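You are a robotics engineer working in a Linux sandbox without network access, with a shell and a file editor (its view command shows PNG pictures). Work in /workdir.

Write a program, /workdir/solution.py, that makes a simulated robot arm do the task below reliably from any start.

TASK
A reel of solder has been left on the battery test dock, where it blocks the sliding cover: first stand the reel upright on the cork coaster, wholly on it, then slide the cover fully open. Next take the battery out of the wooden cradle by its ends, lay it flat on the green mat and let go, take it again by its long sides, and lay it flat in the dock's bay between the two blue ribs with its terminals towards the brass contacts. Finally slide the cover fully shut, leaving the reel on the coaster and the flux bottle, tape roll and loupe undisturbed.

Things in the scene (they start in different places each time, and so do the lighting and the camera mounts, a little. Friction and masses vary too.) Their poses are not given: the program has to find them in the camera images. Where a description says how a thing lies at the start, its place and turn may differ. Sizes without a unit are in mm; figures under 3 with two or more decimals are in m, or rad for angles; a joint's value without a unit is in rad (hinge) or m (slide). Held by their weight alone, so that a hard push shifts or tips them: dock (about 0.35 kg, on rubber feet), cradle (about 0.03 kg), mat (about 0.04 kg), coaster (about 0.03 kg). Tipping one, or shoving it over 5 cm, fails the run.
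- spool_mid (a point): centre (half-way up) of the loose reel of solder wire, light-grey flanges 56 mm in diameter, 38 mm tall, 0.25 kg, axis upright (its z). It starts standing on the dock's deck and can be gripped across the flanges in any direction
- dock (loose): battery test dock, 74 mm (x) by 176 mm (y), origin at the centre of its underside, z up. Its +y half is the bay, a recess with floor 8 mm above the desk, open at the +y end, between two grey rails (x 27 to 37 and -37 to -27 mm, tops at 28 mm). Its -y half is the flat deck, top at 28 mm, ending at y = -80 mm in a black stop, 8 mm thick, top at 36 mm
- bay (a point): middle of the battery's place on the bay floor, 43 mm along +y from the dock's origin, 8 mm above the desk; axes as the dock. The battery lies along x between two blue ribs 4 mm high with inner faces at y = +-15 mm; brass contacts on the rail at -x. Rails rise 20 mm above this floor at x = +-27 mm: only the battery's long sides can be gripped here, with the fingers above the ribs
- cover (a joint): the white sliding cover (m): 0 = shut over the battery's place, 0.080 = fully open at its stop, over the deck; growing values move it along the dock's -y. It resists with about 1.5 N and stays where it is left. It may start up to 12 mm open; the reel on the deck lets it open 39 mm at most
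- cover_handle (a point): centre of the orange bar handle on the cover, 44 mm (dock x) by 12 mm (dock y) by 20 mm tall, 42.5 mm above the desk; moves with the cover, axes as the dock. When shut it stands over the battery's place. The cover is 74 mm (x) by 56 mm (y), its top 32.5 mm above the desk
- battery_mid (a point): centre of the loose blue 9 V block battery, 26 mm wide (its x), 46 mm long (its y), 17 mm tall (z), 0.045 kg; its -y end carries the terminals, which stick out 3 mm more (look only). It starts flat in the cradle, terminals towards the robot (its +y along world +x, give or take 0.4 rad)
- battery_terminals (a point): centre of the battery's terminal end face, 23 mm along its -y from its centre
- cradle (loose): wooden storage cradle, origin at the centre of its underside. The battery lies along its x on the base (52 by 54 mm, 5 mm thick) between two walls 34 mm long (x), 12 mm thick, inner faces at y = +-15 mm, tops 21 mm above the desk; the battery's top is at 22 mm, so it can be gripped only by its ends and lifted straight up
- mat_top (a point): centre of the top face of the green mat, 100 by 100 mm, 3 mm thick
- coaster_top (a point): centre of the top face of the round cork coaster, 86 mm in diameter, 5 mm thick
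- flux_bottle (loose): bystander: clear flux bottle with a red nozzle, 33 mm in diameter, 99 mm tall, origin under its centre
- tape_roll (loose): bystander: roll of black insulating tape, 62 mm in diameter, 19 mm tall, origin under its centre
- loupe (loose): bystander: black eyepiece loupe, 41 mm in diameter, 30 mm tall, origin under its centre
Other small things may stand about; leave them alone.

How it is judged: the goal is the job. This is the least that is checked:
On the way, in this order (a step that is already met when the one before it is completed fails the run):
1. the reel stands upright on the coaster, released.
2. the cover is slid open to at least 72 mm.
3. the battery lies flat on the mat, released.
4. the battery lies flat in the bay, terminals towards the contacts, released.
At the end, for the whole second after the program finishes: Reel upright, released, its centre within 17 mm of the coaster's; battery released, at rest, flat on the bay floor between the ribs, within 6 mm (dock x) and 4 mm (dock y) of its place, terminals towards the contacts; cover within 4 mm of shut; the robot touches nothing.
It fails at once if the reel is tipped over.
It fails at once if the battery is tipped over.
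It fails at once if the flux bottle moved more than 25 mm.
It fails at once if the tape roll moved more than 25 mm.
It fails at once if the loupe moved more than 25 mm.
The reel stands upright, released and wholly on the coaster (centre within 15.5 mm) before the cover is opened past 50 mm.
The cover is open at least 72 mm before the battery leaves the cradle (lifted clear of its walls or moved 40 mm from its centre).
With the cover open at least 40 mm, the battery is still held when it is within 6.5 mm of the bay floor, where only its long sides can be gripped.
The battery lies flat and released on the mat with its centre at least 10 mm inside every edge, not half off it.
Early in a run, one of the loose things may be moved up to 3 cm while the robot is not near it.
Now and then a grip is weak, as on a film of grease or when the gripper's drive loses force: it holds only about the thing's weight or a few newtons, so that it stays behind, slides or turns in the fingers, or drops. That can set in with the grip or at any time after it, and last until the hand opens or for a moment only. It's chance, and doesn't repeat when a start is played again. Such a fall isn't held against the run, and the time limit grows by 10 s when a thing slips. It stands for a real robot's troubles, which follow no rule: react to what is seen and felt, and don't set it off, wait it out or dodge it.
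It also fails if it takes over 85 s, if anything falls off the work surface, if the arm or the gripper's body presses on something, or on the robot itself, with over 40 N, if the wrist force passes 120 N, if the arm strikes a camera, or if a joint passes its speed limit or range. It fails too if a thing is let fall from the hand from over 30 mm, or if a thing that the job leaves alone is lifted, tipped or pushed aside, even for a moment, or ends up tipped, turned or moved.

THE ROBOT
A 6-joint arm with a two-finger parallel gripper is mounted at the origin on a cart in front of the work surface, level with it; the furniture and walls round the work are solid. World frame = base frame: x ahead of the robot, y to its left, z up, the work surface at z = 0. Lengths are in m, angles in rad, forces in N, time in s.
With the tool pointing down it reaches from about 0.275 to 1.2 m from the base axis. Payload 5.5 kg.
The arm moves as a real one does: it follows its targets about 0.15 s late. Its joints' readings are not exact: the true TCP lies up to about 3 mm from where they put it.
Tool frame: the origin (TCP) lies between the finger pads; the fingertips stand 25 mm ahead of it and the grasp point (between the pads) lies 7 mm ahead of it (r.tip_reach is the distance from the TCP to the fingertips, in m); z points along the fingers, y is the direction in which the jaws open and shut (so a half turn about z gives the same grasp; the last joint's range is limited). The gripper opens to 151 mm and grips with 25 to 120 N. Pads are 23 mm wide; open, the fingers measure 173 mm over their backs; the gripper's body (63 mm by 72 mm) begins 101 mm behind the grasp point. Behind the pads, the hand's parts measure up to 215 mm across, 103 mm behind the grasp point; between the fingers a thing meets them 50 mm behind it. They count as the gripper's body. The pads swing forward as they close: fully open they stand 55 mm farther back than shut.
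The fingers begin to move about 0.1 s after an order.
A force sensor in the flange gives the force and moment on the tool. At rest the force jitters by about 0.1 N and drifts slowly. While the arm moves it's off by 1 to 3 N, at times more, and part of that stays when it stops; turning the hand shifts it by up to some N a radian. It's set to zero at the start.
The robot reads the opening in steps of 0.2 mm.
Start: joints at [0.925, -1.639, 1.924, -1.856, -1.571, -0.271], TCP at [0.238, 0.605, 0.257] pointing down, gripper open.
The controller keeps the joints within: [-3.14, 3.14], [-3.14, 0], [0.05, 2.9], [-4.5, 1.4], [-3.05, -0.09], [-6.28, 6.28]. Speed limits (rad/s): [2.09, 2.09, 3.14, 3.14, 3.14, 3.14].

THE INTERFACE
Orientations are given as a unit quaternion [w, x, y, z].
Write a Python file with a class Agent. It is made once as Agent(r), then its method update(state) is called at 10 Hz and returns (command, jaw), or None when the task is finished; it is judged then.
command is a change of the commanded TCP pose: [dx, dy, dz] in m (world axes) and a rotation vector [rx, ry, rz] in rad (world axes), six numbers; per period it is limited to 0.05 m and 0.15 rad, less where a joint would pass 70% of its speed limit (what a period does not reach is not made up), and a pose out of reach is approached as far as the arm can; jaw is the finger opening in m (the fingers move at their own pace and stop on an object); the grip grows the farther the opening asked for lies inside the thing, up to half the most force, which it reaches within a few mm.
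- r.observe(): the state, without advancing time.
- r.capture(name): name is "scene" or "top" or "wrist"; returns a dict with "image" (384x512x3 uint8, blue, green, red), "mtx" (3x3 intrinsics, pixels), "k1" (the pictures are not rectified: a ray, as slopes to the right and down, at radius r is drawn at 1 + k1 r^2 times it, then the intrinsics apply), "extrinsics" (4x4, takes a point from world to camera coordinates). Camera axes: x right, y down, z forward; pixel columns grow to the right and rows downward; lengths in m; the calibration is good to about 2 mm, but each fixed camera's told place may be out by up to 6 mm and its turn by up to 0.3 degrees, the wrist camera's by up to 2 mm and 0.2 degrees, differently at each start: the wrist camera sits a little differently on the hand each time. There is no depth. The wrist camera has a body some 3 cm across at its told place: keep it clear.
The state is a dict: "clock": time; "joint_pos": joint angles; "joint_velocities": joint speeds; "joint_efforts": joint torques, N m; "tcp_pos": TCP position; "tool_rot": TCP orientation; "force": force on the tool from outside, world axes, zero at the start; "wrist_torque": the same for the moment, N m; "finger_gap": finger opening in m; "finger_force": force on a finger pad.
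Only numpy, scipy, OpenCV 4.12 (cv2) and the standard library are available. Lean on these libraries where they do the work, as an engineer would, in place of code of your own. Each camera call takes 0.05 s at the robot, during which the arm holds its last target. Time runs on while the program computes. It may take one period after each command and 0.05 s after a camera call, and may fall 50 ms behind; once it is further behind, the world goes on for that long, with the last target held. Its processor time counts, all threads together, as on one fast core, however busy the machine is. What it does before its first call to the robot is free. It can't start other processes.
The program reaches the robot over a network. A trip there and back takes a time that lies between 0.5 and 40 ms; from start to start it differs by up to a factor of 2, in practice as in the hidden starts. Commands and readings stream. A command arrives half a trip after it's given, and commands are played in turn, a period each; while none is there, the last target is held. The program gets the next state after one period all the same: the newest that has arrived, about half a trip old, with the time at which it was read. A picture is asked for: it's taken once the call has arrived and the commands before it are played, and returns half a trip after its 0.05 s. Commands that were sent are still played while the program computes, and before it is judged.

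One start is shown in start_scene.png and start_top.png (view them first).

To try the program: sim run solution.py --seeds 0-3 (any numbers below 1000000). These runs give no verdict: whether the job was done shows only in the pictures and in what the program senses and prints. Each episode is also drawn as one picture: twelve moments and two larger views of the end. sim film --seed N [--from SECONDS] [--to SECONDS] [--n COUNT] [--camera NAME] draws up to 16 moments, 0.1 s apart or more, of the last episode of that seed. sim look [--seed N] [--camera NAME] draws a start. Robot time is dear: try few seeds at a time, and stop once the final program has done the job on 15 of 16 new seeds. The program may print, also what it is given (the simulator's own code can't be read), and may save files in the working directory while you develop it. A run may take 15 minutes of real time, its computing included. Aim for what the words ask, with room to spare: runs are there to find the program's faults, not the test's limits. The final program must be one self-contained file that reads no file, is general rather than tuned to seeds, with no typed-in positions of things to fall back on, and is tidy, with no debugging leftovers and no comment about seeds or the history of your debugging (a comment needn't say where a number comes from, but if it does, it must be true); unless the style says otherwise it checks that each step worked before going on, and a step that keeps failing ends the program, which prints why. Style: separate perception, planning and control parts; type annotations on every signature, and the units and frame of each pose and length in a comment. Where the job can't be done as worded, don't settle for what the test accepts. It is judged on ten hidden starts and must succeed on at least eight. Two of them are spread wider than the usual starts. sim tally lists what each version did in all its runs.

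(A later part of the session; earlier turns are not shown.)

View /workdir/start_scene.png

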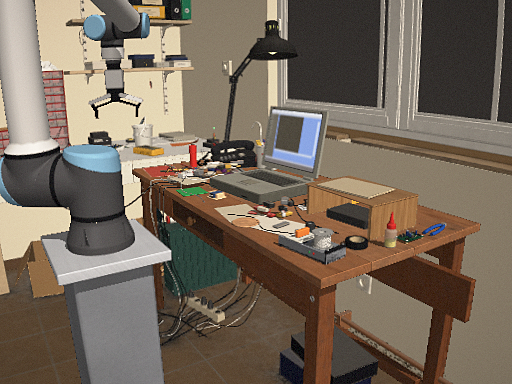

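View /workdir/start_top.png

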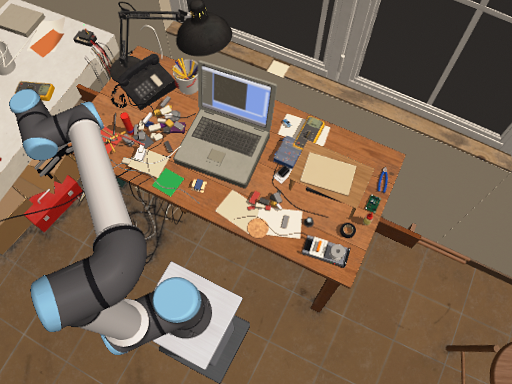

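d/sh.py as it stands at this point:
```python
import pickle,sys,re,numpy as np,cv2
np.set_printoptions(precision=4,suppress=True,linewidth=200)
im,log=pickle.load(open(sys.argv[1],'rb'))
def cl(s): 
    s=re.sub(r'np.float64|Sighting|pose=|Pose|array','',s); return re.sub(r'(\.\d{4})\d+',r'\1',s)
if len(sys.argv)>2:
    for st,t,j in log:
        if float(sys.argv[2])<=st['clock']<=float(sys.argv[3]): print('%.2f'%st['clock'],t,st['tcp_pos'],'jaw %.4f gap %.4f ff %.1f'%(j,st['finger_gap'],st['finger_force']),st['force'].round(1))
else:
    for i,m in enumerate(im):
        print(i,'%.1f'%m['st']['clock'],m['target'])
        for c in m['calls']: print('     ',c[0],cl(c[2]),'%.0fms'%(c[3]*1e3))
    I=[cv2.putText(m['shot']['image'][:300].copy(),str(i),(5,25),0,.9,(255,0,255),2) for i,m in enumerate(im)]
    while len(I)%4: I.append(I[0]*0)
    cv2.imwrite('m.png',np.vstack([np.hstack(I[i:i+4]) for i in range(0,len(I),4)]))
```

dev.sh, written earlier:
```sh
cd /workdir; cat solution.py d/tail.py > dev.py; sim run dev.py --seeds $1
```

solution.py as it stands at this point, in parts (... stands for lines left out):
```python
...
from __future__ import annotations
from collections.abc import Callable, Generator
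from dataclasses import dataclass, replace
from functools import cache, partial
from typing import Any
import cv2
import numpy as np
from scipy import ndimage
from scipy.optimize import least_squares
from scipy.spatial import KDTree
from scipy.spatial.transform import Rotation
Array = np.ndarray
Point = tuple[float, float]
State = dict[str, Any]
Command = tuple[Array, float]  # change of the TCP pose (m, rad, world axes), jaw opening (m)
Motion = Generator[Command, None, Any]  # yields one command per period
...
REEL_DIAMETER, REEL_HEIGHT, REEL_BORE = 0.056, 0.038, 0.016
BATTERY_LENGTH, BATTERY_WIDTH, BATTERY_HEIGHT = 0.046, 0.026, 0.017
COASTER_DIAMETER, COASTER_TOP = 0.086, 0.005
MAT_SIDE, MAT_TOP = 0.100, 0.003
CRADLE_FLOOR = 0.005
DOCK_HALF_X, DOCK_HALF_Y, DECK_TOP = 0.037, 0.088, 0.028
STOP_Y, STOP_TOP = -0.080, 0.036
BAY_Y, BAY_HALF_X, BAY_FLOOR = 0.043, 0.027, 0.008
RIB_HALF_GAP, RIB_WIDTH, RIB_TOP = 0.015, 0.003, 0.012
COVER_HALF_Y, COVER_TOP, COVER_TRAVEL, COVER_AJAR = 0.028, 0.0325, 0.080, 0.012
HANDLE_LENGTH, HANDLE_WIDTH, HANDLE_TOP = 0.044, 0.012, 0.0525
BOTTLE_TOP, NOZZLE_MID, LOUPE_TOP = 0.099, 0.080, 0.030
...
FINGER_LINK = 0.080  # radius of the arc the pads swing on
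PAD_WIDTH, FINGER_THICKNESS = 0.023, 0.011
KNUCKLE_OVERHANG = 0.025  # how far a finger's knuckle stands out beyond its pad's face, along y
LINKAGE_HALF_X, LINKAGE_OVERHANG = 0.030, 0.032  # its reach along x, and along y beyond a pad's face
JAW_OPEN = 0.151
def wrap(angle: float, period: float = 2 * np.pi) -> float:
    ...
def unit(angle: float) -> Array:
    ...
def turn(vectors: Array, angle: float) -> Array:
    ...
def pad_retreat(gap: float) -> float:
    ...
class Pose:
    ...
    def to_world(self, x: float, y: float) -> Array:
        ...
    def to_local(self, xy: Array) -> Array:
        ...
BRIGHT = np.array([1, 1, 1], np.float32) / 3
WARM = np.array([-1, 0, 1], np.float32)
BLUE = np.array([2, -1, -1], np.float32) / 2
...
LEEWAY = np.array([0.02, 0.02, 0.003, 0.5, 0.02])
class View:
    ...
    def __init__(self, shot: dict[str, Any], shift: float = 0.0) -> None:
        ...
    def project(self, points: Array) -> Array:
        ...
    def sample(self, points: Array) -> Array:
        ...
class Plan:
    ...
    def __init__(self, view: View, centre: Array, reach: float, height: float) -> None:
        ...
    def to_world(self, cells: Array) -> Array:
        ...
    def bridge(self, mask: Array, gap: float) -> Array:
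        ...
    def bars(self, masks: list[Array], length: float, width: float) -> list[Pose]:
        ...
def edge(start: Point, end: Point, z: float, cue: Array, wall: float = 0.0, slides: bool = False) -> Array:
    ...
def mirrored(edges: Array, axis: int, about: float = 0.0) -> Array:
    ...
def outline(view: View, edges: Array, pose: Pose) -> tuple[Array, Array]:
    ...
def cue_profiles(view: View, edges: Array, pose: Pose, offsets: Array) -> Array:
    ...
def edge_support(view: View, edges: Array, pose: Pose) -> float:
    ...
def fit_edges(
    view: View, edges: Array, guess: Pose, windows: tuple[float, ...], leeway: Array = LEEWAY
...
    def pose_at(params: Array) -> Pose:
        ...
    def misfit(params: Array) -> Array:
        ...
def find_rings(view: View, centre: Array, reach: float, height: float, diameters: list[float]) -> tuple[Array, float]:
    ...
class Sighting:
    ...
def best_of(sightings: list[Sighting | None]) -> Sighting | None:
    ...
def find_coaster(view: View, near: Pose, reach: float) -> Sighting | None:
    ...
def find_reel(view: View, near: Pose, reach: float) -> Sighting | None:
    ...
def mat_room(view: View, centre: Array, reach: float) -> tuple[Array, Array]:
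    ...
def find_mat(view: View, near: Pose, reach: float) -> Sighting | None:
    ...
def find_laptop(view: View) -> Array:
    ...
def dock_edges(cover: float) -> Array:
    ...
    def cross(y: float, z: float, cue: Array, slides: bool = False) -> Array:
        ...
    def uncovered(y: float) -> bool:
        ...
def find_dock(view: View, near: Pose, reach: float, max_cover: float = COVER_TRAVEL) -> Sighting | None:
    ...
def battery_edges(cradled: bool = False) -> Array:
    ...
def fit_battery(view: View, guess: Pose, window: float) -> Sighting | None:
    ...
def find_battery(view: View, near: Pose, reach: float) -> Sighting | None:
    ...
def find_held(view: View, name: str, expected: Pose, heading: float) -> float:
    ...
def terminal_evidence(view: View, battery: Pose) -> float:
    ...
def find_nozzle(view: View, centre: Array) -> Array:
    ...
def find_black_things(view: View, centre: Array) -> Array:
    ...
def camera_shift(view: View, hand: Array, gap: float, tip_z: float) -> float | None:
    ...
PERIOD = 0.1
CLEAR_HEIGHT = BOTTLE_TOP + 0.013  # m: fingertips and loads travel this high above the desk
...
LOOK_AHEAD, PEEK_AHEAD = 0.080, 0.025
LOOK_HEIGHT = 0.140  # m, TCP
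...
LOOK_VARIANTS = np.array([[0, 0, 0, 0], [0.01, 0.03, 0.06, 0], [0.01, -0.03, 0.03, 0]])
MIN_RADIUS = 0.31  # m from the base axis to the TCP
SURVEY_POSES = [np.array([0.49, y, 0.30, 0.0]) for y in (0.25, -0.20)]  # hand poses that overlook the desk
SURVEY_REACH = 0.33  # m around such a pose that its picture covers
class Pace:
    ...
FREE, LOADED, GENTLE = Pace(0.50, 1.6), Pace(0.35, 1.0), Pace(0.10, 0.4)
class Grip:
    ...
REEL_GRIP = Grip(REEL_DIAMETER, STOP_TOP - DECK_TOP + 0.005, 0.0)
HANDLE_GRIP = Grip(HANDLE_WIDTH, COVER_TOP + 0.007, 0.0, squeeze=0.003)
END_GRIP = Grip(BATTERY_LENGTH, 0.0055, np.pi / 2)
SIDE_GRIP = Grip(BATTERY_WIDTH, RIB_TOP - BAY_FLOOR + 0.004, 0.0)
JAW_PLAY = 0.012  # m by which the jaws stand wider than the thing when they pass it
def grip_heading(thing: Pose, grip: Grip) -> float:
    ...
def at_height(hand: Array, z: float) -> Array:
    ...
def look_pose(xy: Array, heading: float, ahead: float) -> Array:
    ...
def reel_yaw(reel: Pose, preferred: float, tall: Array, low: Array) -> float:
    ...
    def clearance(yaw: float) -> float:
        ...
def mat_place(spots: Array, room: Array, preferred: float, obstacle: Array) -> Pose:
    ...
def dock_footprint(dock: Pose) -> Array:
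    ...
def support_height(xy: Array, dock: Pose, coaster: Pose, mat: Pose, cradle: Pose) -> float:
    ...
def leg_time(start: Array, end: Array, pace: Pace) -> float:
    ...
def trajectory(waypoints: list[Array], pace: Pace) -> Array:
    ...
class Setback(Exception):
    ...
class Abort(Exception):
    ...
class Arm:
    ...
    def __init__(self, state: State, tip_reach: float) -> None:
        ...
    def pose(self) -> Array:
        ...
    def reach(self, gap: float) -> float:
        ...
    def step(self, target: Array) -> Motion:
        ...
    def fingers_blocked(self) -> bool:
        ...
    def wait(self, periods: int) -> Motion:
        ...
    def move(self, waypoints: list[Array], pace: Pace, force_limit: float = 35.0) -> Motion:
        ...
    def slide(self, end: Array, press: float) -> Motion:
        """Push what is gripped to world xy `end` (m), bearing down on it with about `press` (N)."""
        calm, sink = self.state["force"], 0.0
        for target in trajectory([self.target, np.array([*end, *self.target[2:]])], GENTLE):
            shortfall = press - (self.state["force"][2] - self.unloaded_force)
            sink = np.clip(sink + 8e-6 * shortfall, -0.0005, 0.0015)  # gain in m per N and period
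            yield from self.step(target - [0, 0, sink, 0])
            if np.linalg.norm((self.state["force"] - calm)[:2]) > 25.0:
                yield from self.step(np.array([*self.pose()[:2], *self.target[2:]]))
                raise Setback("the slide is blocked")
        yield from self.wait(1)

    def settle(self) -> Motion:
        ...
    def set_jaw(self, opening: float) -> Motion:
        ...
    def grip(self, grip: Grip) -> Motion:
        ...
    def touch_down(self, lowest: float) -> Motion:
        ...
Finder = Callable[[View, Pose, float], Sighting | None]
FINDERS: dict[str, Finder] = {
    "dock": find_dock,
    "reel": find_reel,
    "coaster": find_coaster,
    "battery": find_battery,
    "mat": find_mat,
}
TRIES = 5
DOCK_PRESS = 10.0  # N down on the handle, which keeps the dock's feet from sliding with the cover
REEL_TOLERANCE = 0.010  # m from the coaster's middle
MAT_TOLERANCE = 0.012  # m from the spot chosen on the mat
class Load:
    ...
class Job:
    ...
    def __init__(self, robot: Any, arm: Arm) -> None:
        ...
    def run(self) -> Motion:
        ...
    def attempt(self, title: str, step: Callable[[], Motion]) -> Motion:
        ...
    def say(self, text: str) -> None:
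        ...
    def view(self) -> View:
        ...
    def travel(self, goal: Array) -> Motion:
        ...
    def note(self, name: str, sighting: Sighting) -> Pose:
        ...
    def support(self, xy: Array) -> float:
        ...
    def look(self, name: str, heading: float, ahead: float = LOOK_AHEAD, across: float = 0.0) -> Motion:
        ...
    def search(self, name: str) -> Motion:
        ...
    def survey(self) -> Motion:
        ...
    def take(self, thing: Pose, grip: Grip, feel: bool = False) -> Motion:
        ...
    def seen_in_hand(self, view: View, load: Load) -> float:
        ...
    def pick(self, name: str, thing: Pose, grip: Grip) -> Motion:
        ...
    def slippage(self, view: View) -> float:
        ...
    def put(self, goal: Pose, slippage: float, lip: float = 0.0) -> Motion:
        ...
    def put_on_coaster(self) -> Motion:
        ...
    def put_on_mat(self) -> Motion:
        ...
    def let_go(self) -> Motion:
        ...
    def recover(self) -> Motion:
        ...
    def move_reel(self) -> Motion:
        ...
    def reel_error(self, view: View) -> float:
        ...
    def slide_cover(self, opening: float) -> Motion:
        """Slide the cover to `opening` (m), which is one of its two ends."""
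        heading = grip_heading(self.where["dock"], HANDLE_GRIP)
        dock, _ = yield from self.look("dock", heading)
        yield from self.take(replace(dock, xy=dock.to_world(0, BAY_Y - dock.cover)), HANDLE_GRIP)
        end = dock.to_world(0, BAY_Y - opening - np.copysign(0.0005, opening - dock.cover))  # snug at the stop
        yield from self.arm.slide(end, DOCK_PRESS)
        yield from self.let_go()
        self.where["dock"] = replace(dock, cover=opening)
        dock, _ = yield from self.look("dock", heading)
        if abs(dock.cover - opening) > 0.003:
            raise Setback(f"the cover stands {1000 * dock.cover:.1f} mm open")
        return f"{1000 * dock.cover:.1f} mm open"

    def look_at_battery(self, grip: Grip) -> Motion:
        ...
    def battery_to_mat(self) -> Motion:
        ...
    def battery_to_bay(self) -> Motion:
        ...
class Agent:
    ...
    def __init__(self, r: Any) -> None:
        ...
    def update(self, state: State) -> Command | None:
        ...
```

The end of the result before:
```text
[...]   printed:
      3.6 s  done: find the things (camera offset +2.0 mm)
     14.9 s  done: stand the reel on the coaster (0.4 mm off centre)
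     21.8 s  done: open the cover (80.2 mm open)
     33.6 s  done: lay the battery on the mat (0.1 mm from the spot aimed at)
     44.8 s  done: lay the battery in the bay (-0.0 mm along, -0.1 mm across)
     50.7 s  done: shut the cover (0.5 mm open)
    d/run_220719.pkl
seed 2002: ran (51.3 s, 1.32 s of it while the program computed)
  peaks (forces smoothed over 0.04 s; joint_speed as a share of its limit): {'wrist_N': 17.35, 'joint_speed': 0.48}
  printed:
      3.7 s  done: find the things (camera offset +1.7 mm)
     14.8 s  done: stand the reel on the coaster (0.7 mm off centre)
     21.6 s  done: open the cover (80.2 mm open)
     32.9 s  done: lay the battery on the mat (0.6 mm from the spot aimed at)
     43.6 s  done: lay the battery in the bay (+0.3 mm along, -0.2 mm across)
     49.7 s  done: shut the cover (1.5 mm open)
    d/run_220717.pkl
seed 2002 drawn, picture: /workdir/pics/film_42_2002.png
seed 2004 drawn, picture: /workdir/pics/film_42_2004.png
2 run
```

```bash
cd /workdir/d; python3 sh.py run_220717.pkl | grep -B1 find_dock | cut -c1-140; python3 sh.py run_220717.pkl 46.2 48.6 | cut -c1-130; python3 - <<'E'
import pickle,numpy as np
im,log=pickle.load(open('run_220719.pkl','rb'))
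print([(round(l[0]['clock'],1),l[0]['force'].round(0).tolist()) for l in log if np.linalg.norm(l[0]['force'])>19])
E
python3 sh.py run_220719.pkl | grep -A1 -e find_mat
```

View /workdir/d/m.png

```text
6 16.7 [ 0.383  -0.4157  0.14    0.1649]
      find_dock ((xy=([ 0.4618, -0.4020]), z=(0.0025), yaw=(0.1652), cover=(0.0101)), score=0.8252) 156ms
7 21.6 [ 0.383  -0.4152  0.14    0.1649]
      find_dock ((xy=([ 0.4620, -0.4027 ]), z=(0.0012), yaw=(0.1640), cover=(0.0801)), score=0.8680) 171ms
--
14 38.8 [ 0.455  -0.3603  0.1439  0.164 ]
      find_dock ((xy=([ 0.4620, -0.4028]), z=(0.0004), yaw=(0.1642), cover=(0.0800)), score=0.6550) 196ms
--
15 43.6 [ 0.3796 -0.3947  0.14    0.164 ]
      find_dock ((xy=([ 0.4620, -0.4027]), z=(0.0016), yaw=(0.1644), cover=(0.0797)), score=0.8032) 368ms
--
16 44.5 [ 0.3832 -0.4158  0.14    0.1644]
      find_dock ((xy=([ 0.4620, -0.4027]), z=(0.0013), yaw=(0.1642), cover=(0.0800)), score=0.8657) 212ms
17 49.7 [ 0.3831 -0.4159  0.14    0.1644]
      find_dock ((xy=([ 0.4621, -0.4020]), z=(0.0025), yaw=(0.1627), cover=(0.0015)), score=0.8453) 156ms
46.26 [ 0.4681 -0.4394  0.0643  0.1642] [ 0.4681 -0.4393  0.0666] jaw 0.0090 gap 0.0239 ff 0.0 [-0.1  1.3 -0.2]
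46.36 [ 0.4681 -0.4394  0.0643  0.1642] [ 0.4681 -0.4393  0.0648] jaw 0.0090 gap 0.0239 ff 0.0 [1.  0.6 0.1]
46.46 [ 0.4681 -0.4394  0.0643  0.1642] [ 0.4681 -0.4394  0.0644] jaw 0.0090 gap 0.0149 ff 0.0 [0.8 0.9 0.4]
46.56 [ 0.4681 -0.4394  0.0643  0.1642] [ 0.4682 -0.4395  0.0646] jaw 0.0090 gap 0.0100 ff 30.0 [-1.1  4.2  8.3]
46.66 [ 0.4679 -0.4379  0.0643  0.1642] [ 0.4682 -0.4395  0.0646] jaw 0.0090 gap 0.0100 ff 30.0 [-1.1  4.4  8.3]
46.76 [ 0.4672 -0.4336  0.0642  0.1642] [ 0.4682 -0.4395  0.0646] jaw 0.0090 gap 0.0100 ff 30.0 [-1.2  3.8  8. ]
46.86 [ 0.4661 -0.4271  0.0642  0.1642] [ 0.4682 -0.4391  0.0647] jaw 0.0090 gap 0.0100 ff 29.5 [ 0.3 -1.3  3.3]
46.96 [ 0.4648 -0.419   0.0641  0.1642] [ 0.4678 -0.4367  0.0647] jaw 0.0090 gap 0.0100 ff 29.5 [ 0.7 -1.8  2.9]
47.06 [ 0.4632 -0.4098  0.0641  0.1642] [ 0.467  -0.4321  0.0646] jaw 0.0090 gap 0.0100 ff 29.6 [-0.  -0.9  3.8]
47.16 [ 0.4616 -0.4001  0.064   0.1642] [ 0.4659 -0.4254  0.0646] jaw 0.0090 gap 0.0100 ff 29.6 [-0.  -1.6  4.7]
47.26 [ 0.46   -0.3903  0.064   0.1642] [ 0.4645 -0.4172  0.0646] jaw 0.0090 gap 0.0100 ff 29.7 [ 0.2 -1.4  4.2]
47.36 [ 0.4585 -0.381   0.064   0.1642] [ 0.463  -0.4081  0.0645] jaw 0.0090 gap 0.0100 ff 29.6 [-1.4 -1.1  3.2]
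47.46 [ 0.4571 -0.3728  0.0639  0.1642] [ 0.4614 -0.3985  0.0645] jaw 0.0090 gap 0.0100 ff 29.7 [-1.1 -2.1  3.1]
47.56 [ 0.456  -0.3662  0.0639  0.1642] [ 0.4598 -0.389   0.0644] jaw 0.0090 gap 0.0100 ff 29.7 [-1.5 -0.9  4.7]
47.66 [ 0.4552 -0.3617  0.0638  0.1642] [ 0.4584 -0.3802  0.0645] jaw 0.0090 gap 0.0100 ff 29.9 [-1.8 -1.4  5.2]
47.76 [ 0.4549 -0.3599  0.0638  0.1642] [ 0.4571 -0.3725  0.0645] jaw 0.0090 gap 0.0100 ff 30.0 [-1.7 -1.2  6.3]
47.86 [ 0.4549 -0.3599  0.0638  0.1642] [ 0.4561 -0.3665  0.0644] jaw 0.0090 gap 0.0100 ff 30.1 [-2.  -0.7  7.6]
47.96 [ 0.4549 -0.3599  0.0638  0.1642] [ 0.4555 -0.3628  0.0644] jaw 0.0090 gap 0.0100 ff 30.1 [-2.3 -0.8  6.8]
48.06 [ 0.4549 -0.3599  0.0638  0.1642] [ 0.4553 -0.3612  0.0644] jaw 0.0240 gap 0.0100 ff 30.1 [-1.8 -0.5  7. ]
48.16 [ 0.4549 -0.3599  0.0638  0.1642] [ 0.4552 -0.3608  0.0644] jaw 0.0240 gap 0.0100 ff 30.1 [-2.1 -1.   7.4]
48.26 [ 0.4549 -0.3599  0.0638  0.1642] [ 0.455  -0.3601  0.064 ] jaw 0.0240 gap 0.0189 ff 0.0 [-0.2  1.1 -0.1]
48.36 [ 0.4549 -0.3599  0.0708  0.1642] [ 0.455  -0.3599  0.0638] jaw 0.0240 gap 0.0239 ff 0.0 [-0.4  1.1 -0.1]
48.46 [ 0.4549 -0.3599  0.0878  0.1642] [ 0.4549 -0.3599  0.0639] jaw 0.0240 gap 0.0239 ff 0.0 [-0.1  1.  -0.8]
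48.56 [ 0.4549 -0.3599  0.109   0.1642] [ 0.4548 -0.3597  0.0668] jaw 0.0240 gap 0.0239 ff 0.0 [-0.1  0.9 -2.3]
[(13.1, [-8.0, -1.0, 18.0]), (13.2, [-12.0, 0.0, 30.0])]
      find_mat ((xy=([0.4977, 0.3760]), z=0.0, yaw=0.0, cover=0.0), score=0.6107) 20ms
      fit_battery ((xy=([0.4521, 0.2707]), z=(0.005), yaw=(-0.0969), cover=(0.0)), score=1.0) 16ms
--
      find_mat None 20ms
      find_battery None 12ms
--
      find_mat ((xy=([0.5118, 0.3752]), z=0.0, yaw=0.0, cover=0.0), score=0.6319) 4ms
      find_held -3.9749e-05 8ms
```

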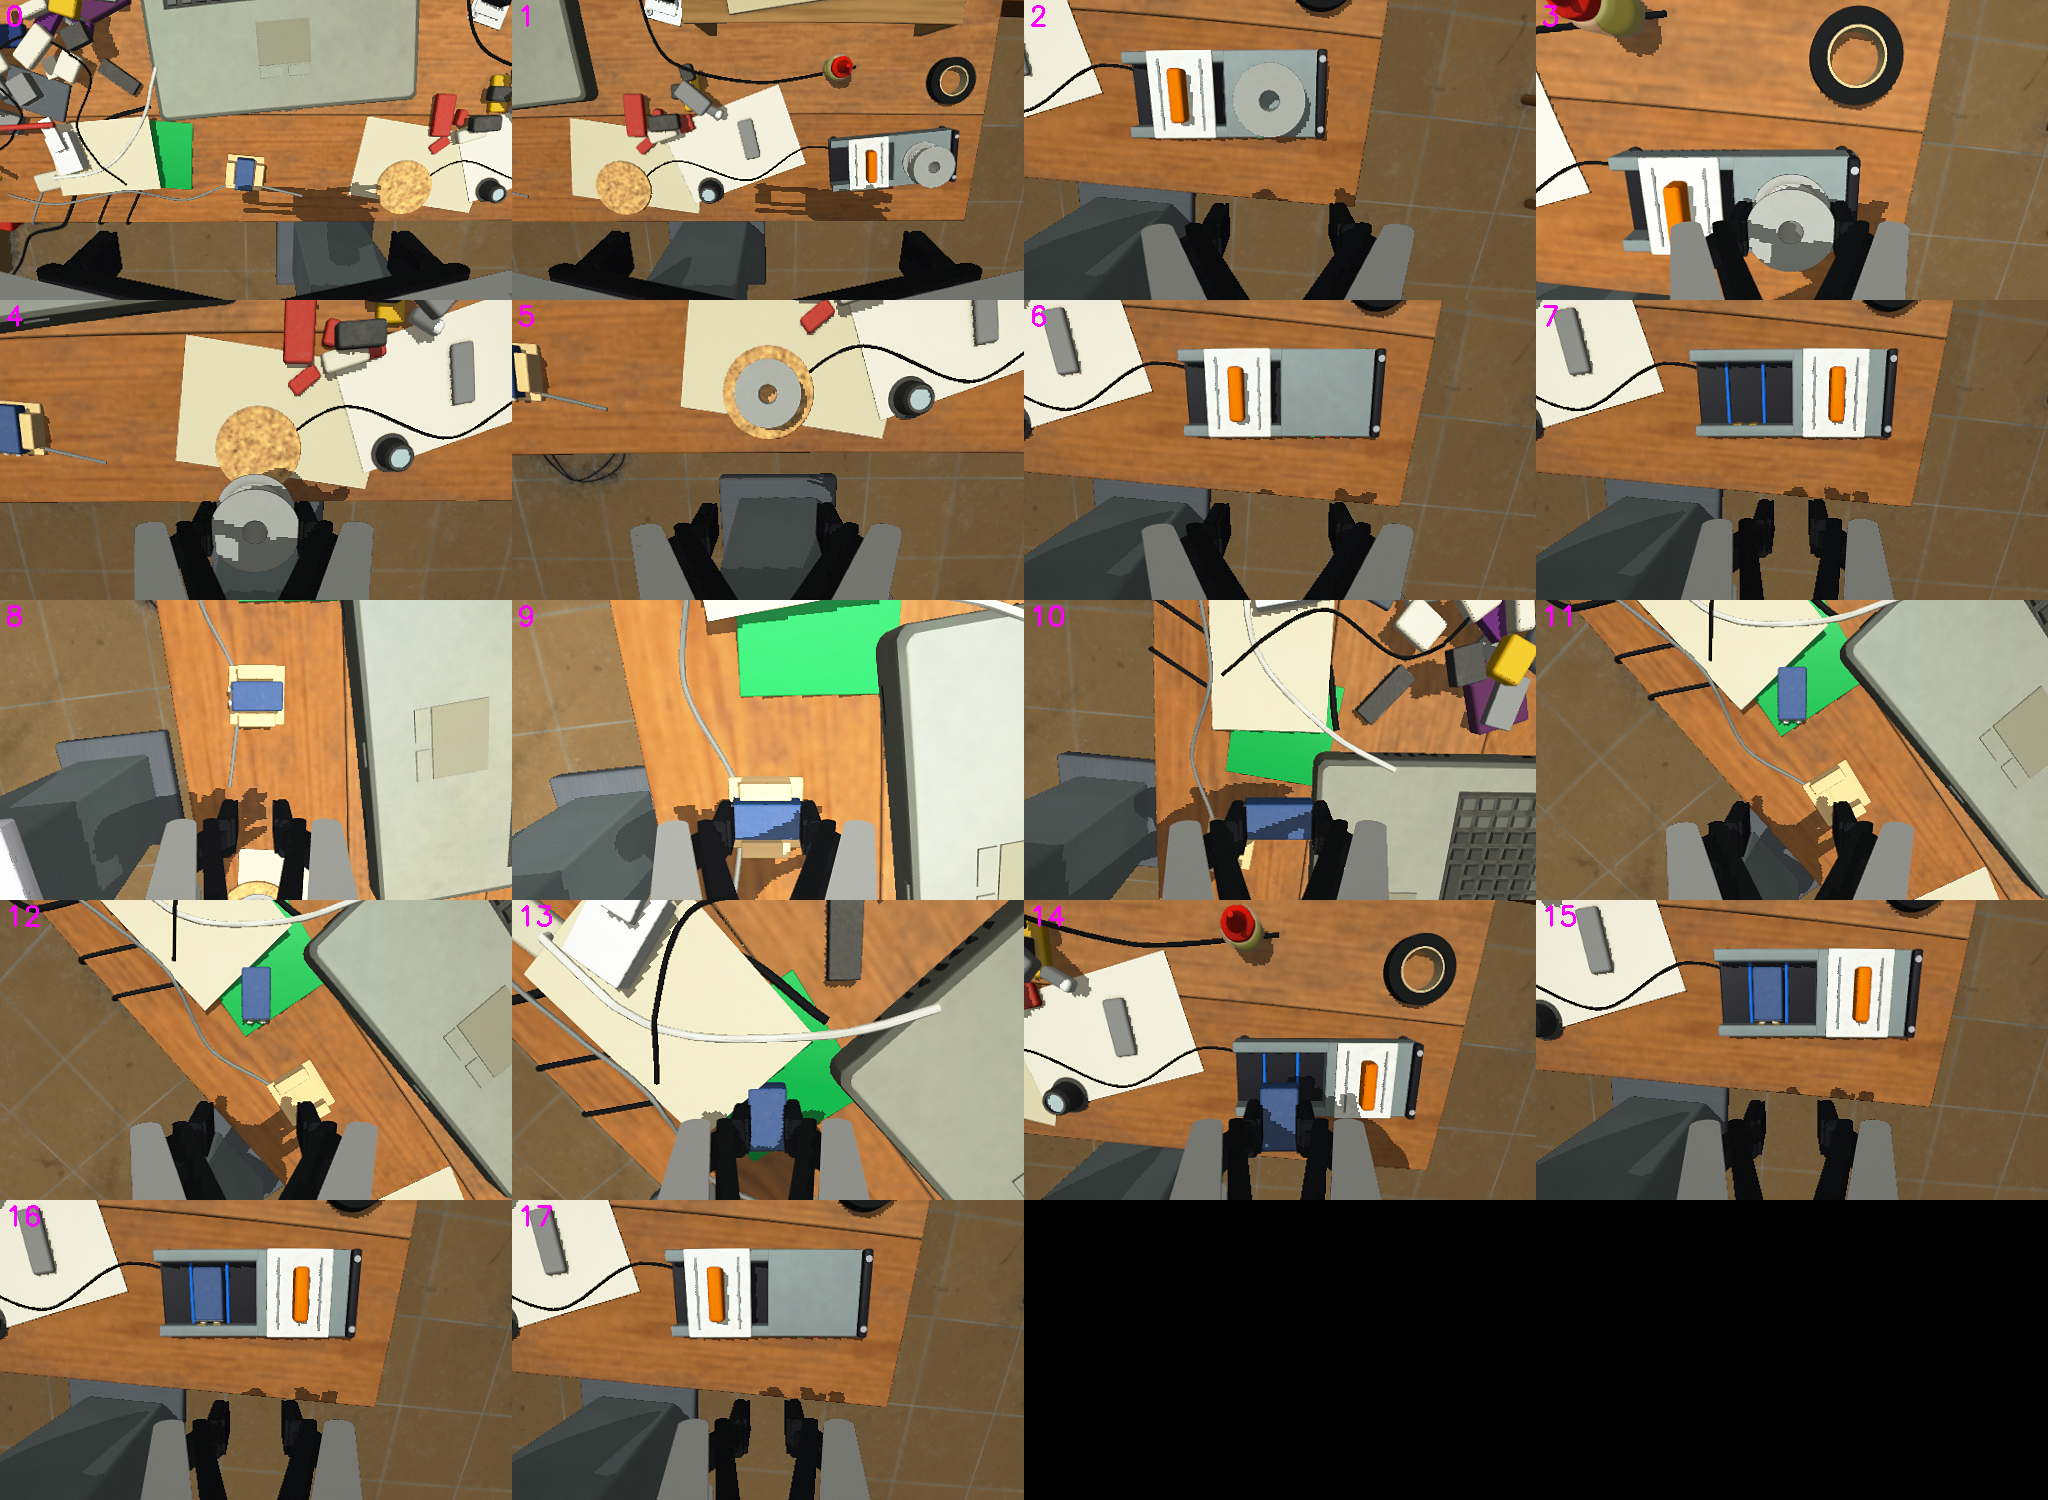

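```bash
cd /workdir; sed -i 's/calm, sink = self.state\["force"\], 0.0$/calm, sink = self.state["force"], 0.0003  # sink: m below the height of the grip/; s/sink + 8e-6 \* shortfall, -0.0005, 0.0015/sink + 1.5e-5 * shortfall, -0.0005, 0.002/; s/np.copysign(0.0005, opening/np.copysign(0.001, opening/' solution.py; grep -n "sink\|copysign" solution.py; awk 'length>120' solution.py; md5sum solution.py; sim run solution.py --seeds 3000-3007 | grep -v -e drawn -e printed
```

```text
686:        calm, sink = self.state["force"], 0.0003  # sink: m below the height of the grip
689:            sink = np.clip(sink + 1.5e-5 * shortfall, -0.0005, 0.002)  # gain in m per N and period
690:            yield from self.step(target - [0, 0, sink, 0])
1013:        end = dock.to_world(0, BAY_Y - opening - np.copysign(0.001, opening - dock.cover))  # snug at the stop
3d168fc7c828ae094109f049e2b4e39f  solution.py
seed 3000: ran (50.57 s, 1.19 s of it while the program computed)
  peaks (forces smoothed over 0.04 s; joint_speed as a share of its limit): {'wrist_N': 25.8, 'joint_speed': 0.48}
      4.2 s  done: find the things (camera offset +0.0 mm)
     14.8 s  done: stand the reel on the coaster (0.5 mm off centre)
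     21.2 s  done: open the cover (80.1 mm open)
     32.6 s  done: lay the battery on the mat (0.2 mm from the spot aimed at)
     43.3 s  done: lay the battery in the bay (-0.0 mm along, -0.2 mm across)
     49.2 s  done: shut the cover (0.1 mm open)
seed 3001: ran (53.93 s, 1.42 s of it while the program computed)
  peaks (forces smoothed over 0.04 s; joint_speed as a share of its limit): {'wrist_N': 18.55, 'joint_speed': 0.48}
      4.2 s  done: find the things (camera offset -0.1 mm)
     15.4 s  done: stand the reel on the coaster (0.5 mm off centre)
     22.0 s  done: open the cover (80.0 mm open)
     35.2 s  done: lay the battery on the mat (1.8 mm from the spot aimed at)
     46.6 s  done: lay the battery in the bay (+0.9 mm along, -0.1 mm across)
     52.5 s  done: shut the cover (0.2 mm open)
seed 3002: ran (56.47 s, 1.1 s of it while the program computed)
  peaks (forces smoothed over 0.04 s; joint_speed as a share of its limit): {'wrist_N': 24.43, 'joint_speed': 0.57}
      4.1 s  done: find the things (camera offset +0.5 mm)
     14.8 s  done: stand the reel on the coaster (0.2 mm off centre)
     21.5 s  done: open the cover (80.0 mm open)
     34.0 s  done: lay the battery on the mat (0.2 mm from the spot aimed at)
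     44.4 s  done: lay the battery in the bay (+0.2 mm along, +0.0 mm across)
     50.3 s  setback: shut the cover: the cover stands 9.6 mm open
     55.1 s  done: shut the cover (0.2 mm open)
seed 3003: ran (48.95 s, 1.12 s of it while the program computed)
  peaks (forces smoothed over 0.04 s; joint_speed as a share of its limit): {'wrist_N': 23.12, 'joint_speed': 0.48}
      4.1 s  done: find the things (camera offset +1.1 mm)
     14.4 s  done: stand the reel on the coaster (0.3 mm off centre)
     20.7 s  done: open the cover (79.7 mm open)
     32.4 s  done: lay the battery on the mat (2.9 mm from the spot aimed at)
     41.7 s  done: lay the battery in the bay (-0.3 mm along, +0.1 mm across)
     47.6 s  done: shut the cover (0.1 mm open)
seed 3004: ran (49.78 s, 0.93 s of it while the program computed)
  peaks (forces smoothed over 0.04 s; joint_speed as a share of its limit): {'wrist_N': 18.88, 'joint_speed': 0.49}
      3.8 s  done: find the things (camera offset +0.7 mm)
     14.5 s  done: stand the reel on the coaster (0.4 mm off centre)
     21.1 s  done: open the cover (80.3 mm open)
     33.0 s  done: lay the battery on the mat (0.2 mm from the spot aimed at)
     42.6 s  done: lay the battery in the bay (-0.2 mm along, -0.2 mm across)
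     48.4 s  done: shut the cover (0.3 mm open)
seed 3005: ran (60.94 s, 1.18 s of it while the program computed)
  peaks (forces smoothed over 0.04 s; joint_speed as a share of its limit): {'wrist_N': 25.17, 'joint_speed': 0.49}
      3.9 s  done: find the things (camera offset +0.7 mm)
     14.5 s  done: stand the reel on the coaster (0.6 mm off centre)
     20.9 s  done: open the cover (79.8 mm open)
     33.0 s  done: lay the battery on the mat (0.4 mm from the spot aimed at)
     38.4 s  setback: lay the battery in the bay: the battery has shifted in the fingers
     53.7 s  done: lay the battery in the bay (+0.3 mm along, -0.1 mm across)
     59.6 s  done: shut the cover (0.5 mm open)
seed 3006: ran (49.7 s, 0.78 s of it while the program computed)
  peaks (forces smoothed over 0.04 s; joint_speed as a share of its limit): {'wrist_N': 20.37, 'joint_speed': 0.48}
      3.8 s  done: find the things (camera offset +1.5 mm)
     14.1 s  done: stand the reel on the coaster (0.3 mm off centre)
     20.6 s  done: open the cover (80.3 mm open)
     32.5 s  done: lay the battery on the mat (0.6 mm from the spot aimed at)
     42.4 s  done: lay the battery in the bay (+0.1 mm along, -0.2 mm across)
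     48.3 s  done: shut the cover (0.1 mm open)
seed 3007: ran (51.89 s, 0.72 s of it while the program computed)
  peaks (forces smoothed over 0.04 s; joint_speed as a share of its limit): {'wrist_N': 24.58, 'joint_speed': 0.48}
      3.8 s  done: find the things (camera offset +0.9 mm)
     14.5 s  done: stand the reel on the coaster (0.3 mm off centre)
     21.1 s  done: open the cover (80.1 mm open)
     33.7 s  done: lay the battery on the mat (0.2 mm from the spot aimed at)
     44.7 s  done: lay the battery in the bay (+0.9 mm along, +0.1 mm across)
     50.5 s  done: shut the cover (0.0 mm open)
8 run
```

```bash
cd /workdir; sim film --seed 3002 --from 46.6 --to 49.6 --n 16 --camera wrist; sim film --seed 3005 --from 35 --to 39.5 --n 16 --camera wrist; sim tally | tail -1
```

```text
picture: /workdir/pics/part_6_3002.png
picture: /workdir/pics/part_7_3005.png
version 17, solution.py as it stands: 8 runs, on seeds 3000-3007; peak wrist force 26 N, highest fall 0 mm, largest shift of a thing to be left alone 0 mm
```

View /workdir/pics/part_6_3002.png

View /workdir/pics/part_7_3005.png

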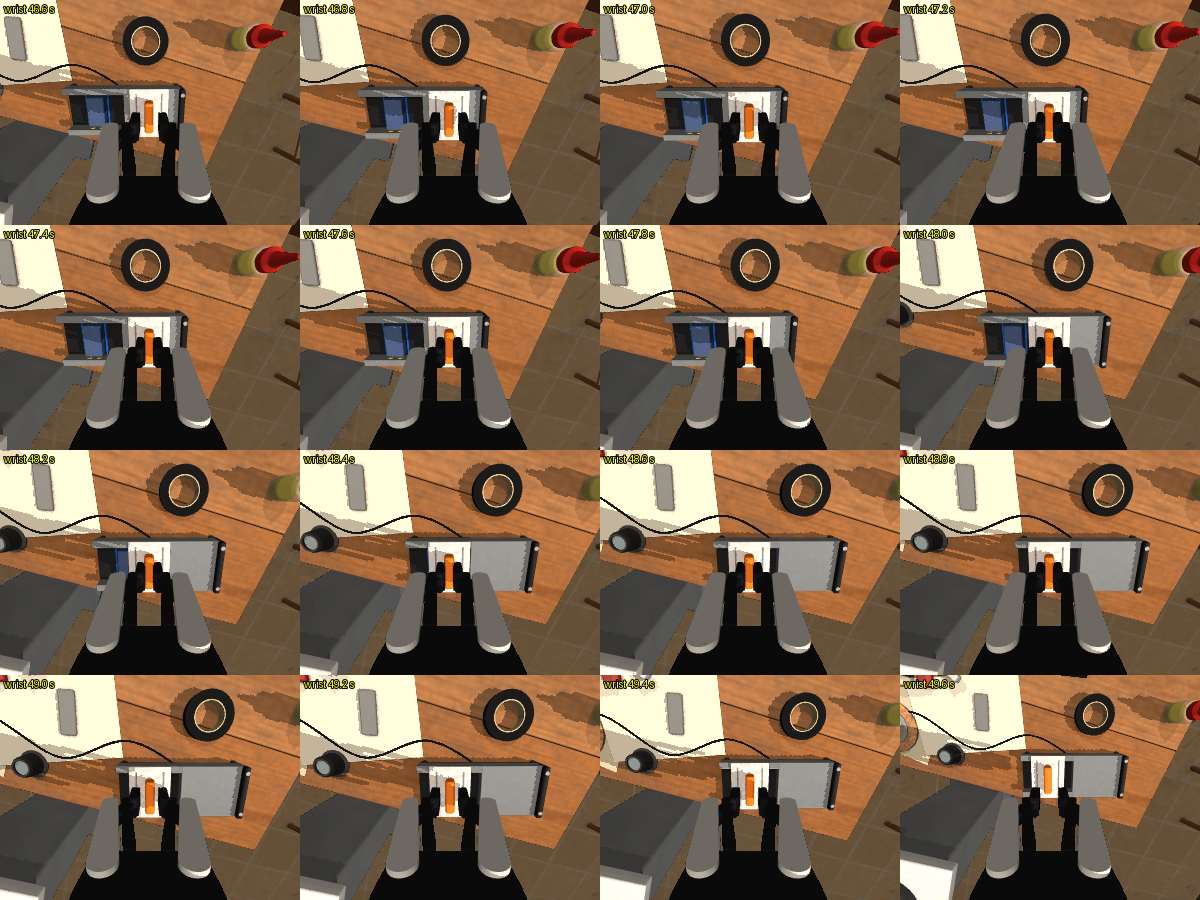

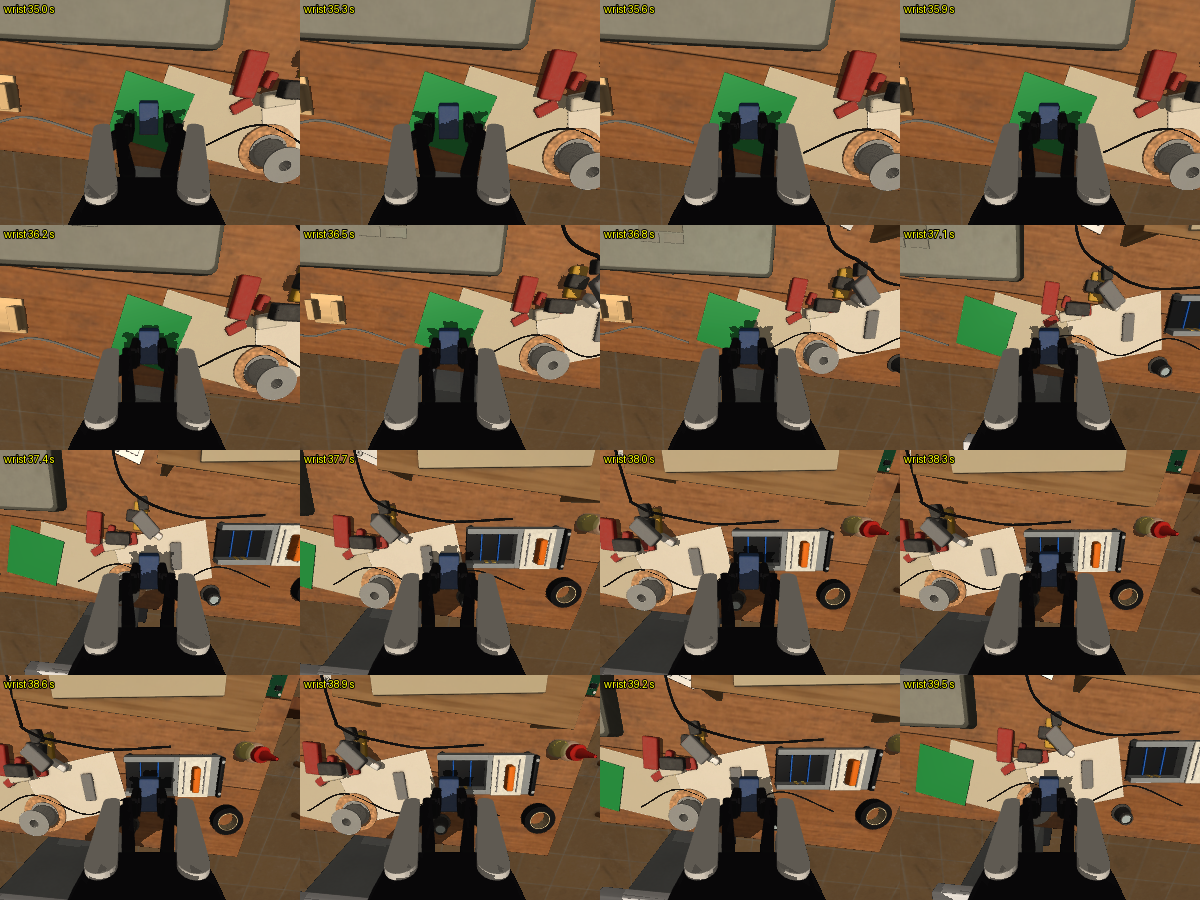

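```bash
cd /workdir; sh dev.sh 3002,3005 | tee d/o.txt | grep -v -e drawn -e printed; cd d; for f in $(grep -o 'run_[0-9]*.pkl' o.txt); do python3 sh.py $f | grep -B1 -e find_dock -e find_held | cut -c1-150; done
```

```text
seed 3002: ran (59.9 s, 0.87 s of it while the program computed)
  peaks (forces smoothed over 0.04 s; joint_speed as a share of its limit): {'wrist_N': 25.01, 'joint_speed': 0.57}
      3.6 s  done: find the things (camera offset +0.6 mm)
     14.4 s  done: stand the reel on the coaster (0.3 mm off centre)
     21.1 s  done: open the cover (80.1 mm open)
     26.5 s  setback: lay the battery on the mat: it slipped out of the fingers
     37.5 s  done: lay the battery on the mat (0.2 mm from the spot aimed at)
     48.0 s  done: lay the battery in the bay (+0.2 mm along, +0.1 mm across)
     53.8 s  setback: shut the cover: the cover stands 9.4 mm open
     58.4 s  done: shut the cover (0.7 mm open)
    d/run_221129.pkl
seed 3005: ran (49.98 s, 0.85 s of it while the program computed)
  peaks (forces smoothed over 0.04 s; joint_speed as a share of its limit): {'wrist_N': 23.59, 'joint_speed': 0.49}
      3.6 s  done: find the things (camera offset +0.7 mm)
     14.2 s  done: stand the reel on the coaster (0.6 mm off centre)
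     20.5 s  done: open the cover (79.9 mm open)
     32.7 s  done: lay the battery on the mat (0.2 mm from the spot aimed at)
     42.5 s  done: lay the battery in the bay (+0.4 mm along, -0.1 mm across)
     48.4 s  done: shut the cover (0.5 mm open)
    d/run_221108.pkl
2 run
      find_reel ((xy=([ 0.4595, -0.3863]), z=(0.0280), yaw=(0.2867), cover=0.0), score=0.8148) 16ms
      find_held -0.0008 16ms
--
      find_reel ((xy=([ 0.4120, -0.0266]), z=(0.1120), yaw=(0.0), cover=0.0), score=0.8384) 12ms
      find_held -0.0007 12ms
--
6 16.1 [ 0.3691 -0.3673  0.14    0.2868]
      find_dock ((xy=([ 0.4458, -0.3449]), z=(0.0020), yaw=(0.2866), cover=(0.0020)), score=0.8351) 116ms
7 21.1 [ 0.3691 -0.3675  0.14    0.2868]
      find_dock ((xy=([ 0.4462 , -0.3458]), z=(0.0019), yaw=(0.2861), cover=(0.0800)), score=0.8888) 156ms
--
9 26.0 [0.4648 0.418  0.0321 1.4982]
      find_held nan 14ms
--
11 29.8 [0.4647 0.4181 0.0321 1.4939]
      find_held nan 16ms
--
      find_mat ((xy=([0.4441, 0.2295]), z=0.0, yaw=0.0, cover=0.0), score=0.8696) 8ms
      find_held -0.0005 12ms
--
15 40.2 [0.4441 0.2298 0.0349 0.2936]
      find_held 0.0001 8ms
16 43.3 [ 0.4341 -0.3046  0.1439  0.2862]
      find_dock ((xy=([ 0.4459, -0.3458]), z=(0.0009), yaw=(0.2837), cover=(0.0800)), score=0.6504) 184ms
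      find_held -0.0005 12ms
17 48.0 [ 0.3632 -0.3478  0.14    0.2862]
      find_dock ((xy=([ 0.4462, -0.3458]), z=(0.0020), yaw=(0.2869), cover=(0.0796)), score=0.8842) 128ms
--
18 48.7 [ 0.3695 -0.3685  0.14    0.287 ]
      find_dock ((xy=([ 0.4462, -0.3458]), z=(0.0018), yaw=(0.2870), cover=(0.0800)), score=0.9074) 168ms
19 53.8 [ 0.3695 -0.3685  0.14    0.287 ]
      find_dock ((xy=([ 0.4440, -0.3376]), z=(0.0043), yaw=(0.2848), cover=(0.0094)), score=0.8159) 180ms
20 54.4 [ 0.3672 -0.3601  0.14    0.2849]
      find_dock ((xy=([ 0.4463, -0.3456]), z=(0.0018), yaw=(0.2850), cover=(0.0006)), score=0.8895) 124ms
21 58.4 [ 0.3696 -0.3681  0.14    0.2849]
      find_dock ((xy=([ 0.4461, -0.3451]), z=(0.0020), yaw=(0.2843), cover=(0.0007)), score=0.8756) 124ms
      find_reel ((xy=([ 0.5564, -0.3650]), z=(0.0280), yaw=(0.4318), cover=0.0), score=0.8048) 12ms
      find_held -0.0015 12ms
--
      find_reel ((xy=([ 0.4032  , -0.0797]), z=(0.1120), yaw=(0.0), cover=0.0), score=0.7912) 12ms
      find_held -0.0013 12ms
--
6 15.7 [ 0.4707 -0.3387  0.14    0.1318]
      find_dock ((xy=([ 0.5499, -0.3283 ]), z=(0.0026), yaw=(0.1309), cover=(0.0096)), score=0.8736) 144ms
7 20.5 [ 0.4707 -0.3388  0.14    0.1318]
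      find_dock ((xy=([ 0.5505, -0.3294]), z=(0.0026), yaw=(0.1295), cover=(0.0798)), score=0.8634) 152ms
--
9 24.9 [0.4658 0.3196 0.0321 1.6262]
      find_held -0.0007 16ms
--
      find_mat ((xy=([0.4620, 0.1077]), z=0.0, yaw=0.0, cover=0.0), score=1.0082) 4ms
      find_held -0.0004 16ms
--
13 35.3 [0.4637 0.1069 0.0349 0.1382]
      find_held -0.0002 12ms
14 38.0 [ 0.545  -0.2868  0.1439  0.1295]
      find_dock ((xy=([ 0.5503, -0.3294]), z=(0.0017), yaw=(0.1275), cover=(0.0799)), score=0.6435) 132ms
      find_held -0.0008 8ms
15 42.5 [ 0.4683 -0.3185  0.14    0.1295]
      find_dock ((xy=([ 0.5504, -0.3294]), z=(0.0029), yaw=(0.1312), cover=(0.0796)), score=0.8726) 140ms
--
16 43.3 [ 0.4712 -0.3399  0.14    0.1312]
      find_dock ((xy=([ 0.5504, -0.3294]), z=(0.0027), yaw=(0.1294), cover=(0.0798)), score=0.9120) 168ms
17 48.4 [ 0.4711 -0.34    0.14    0.1312]
      find_dock ((xy=([ 0.5506, -0.3291]), z=(0.0025), yaw=(0.1277), cover=(0.0005)), score=0.8232) 132ms
```

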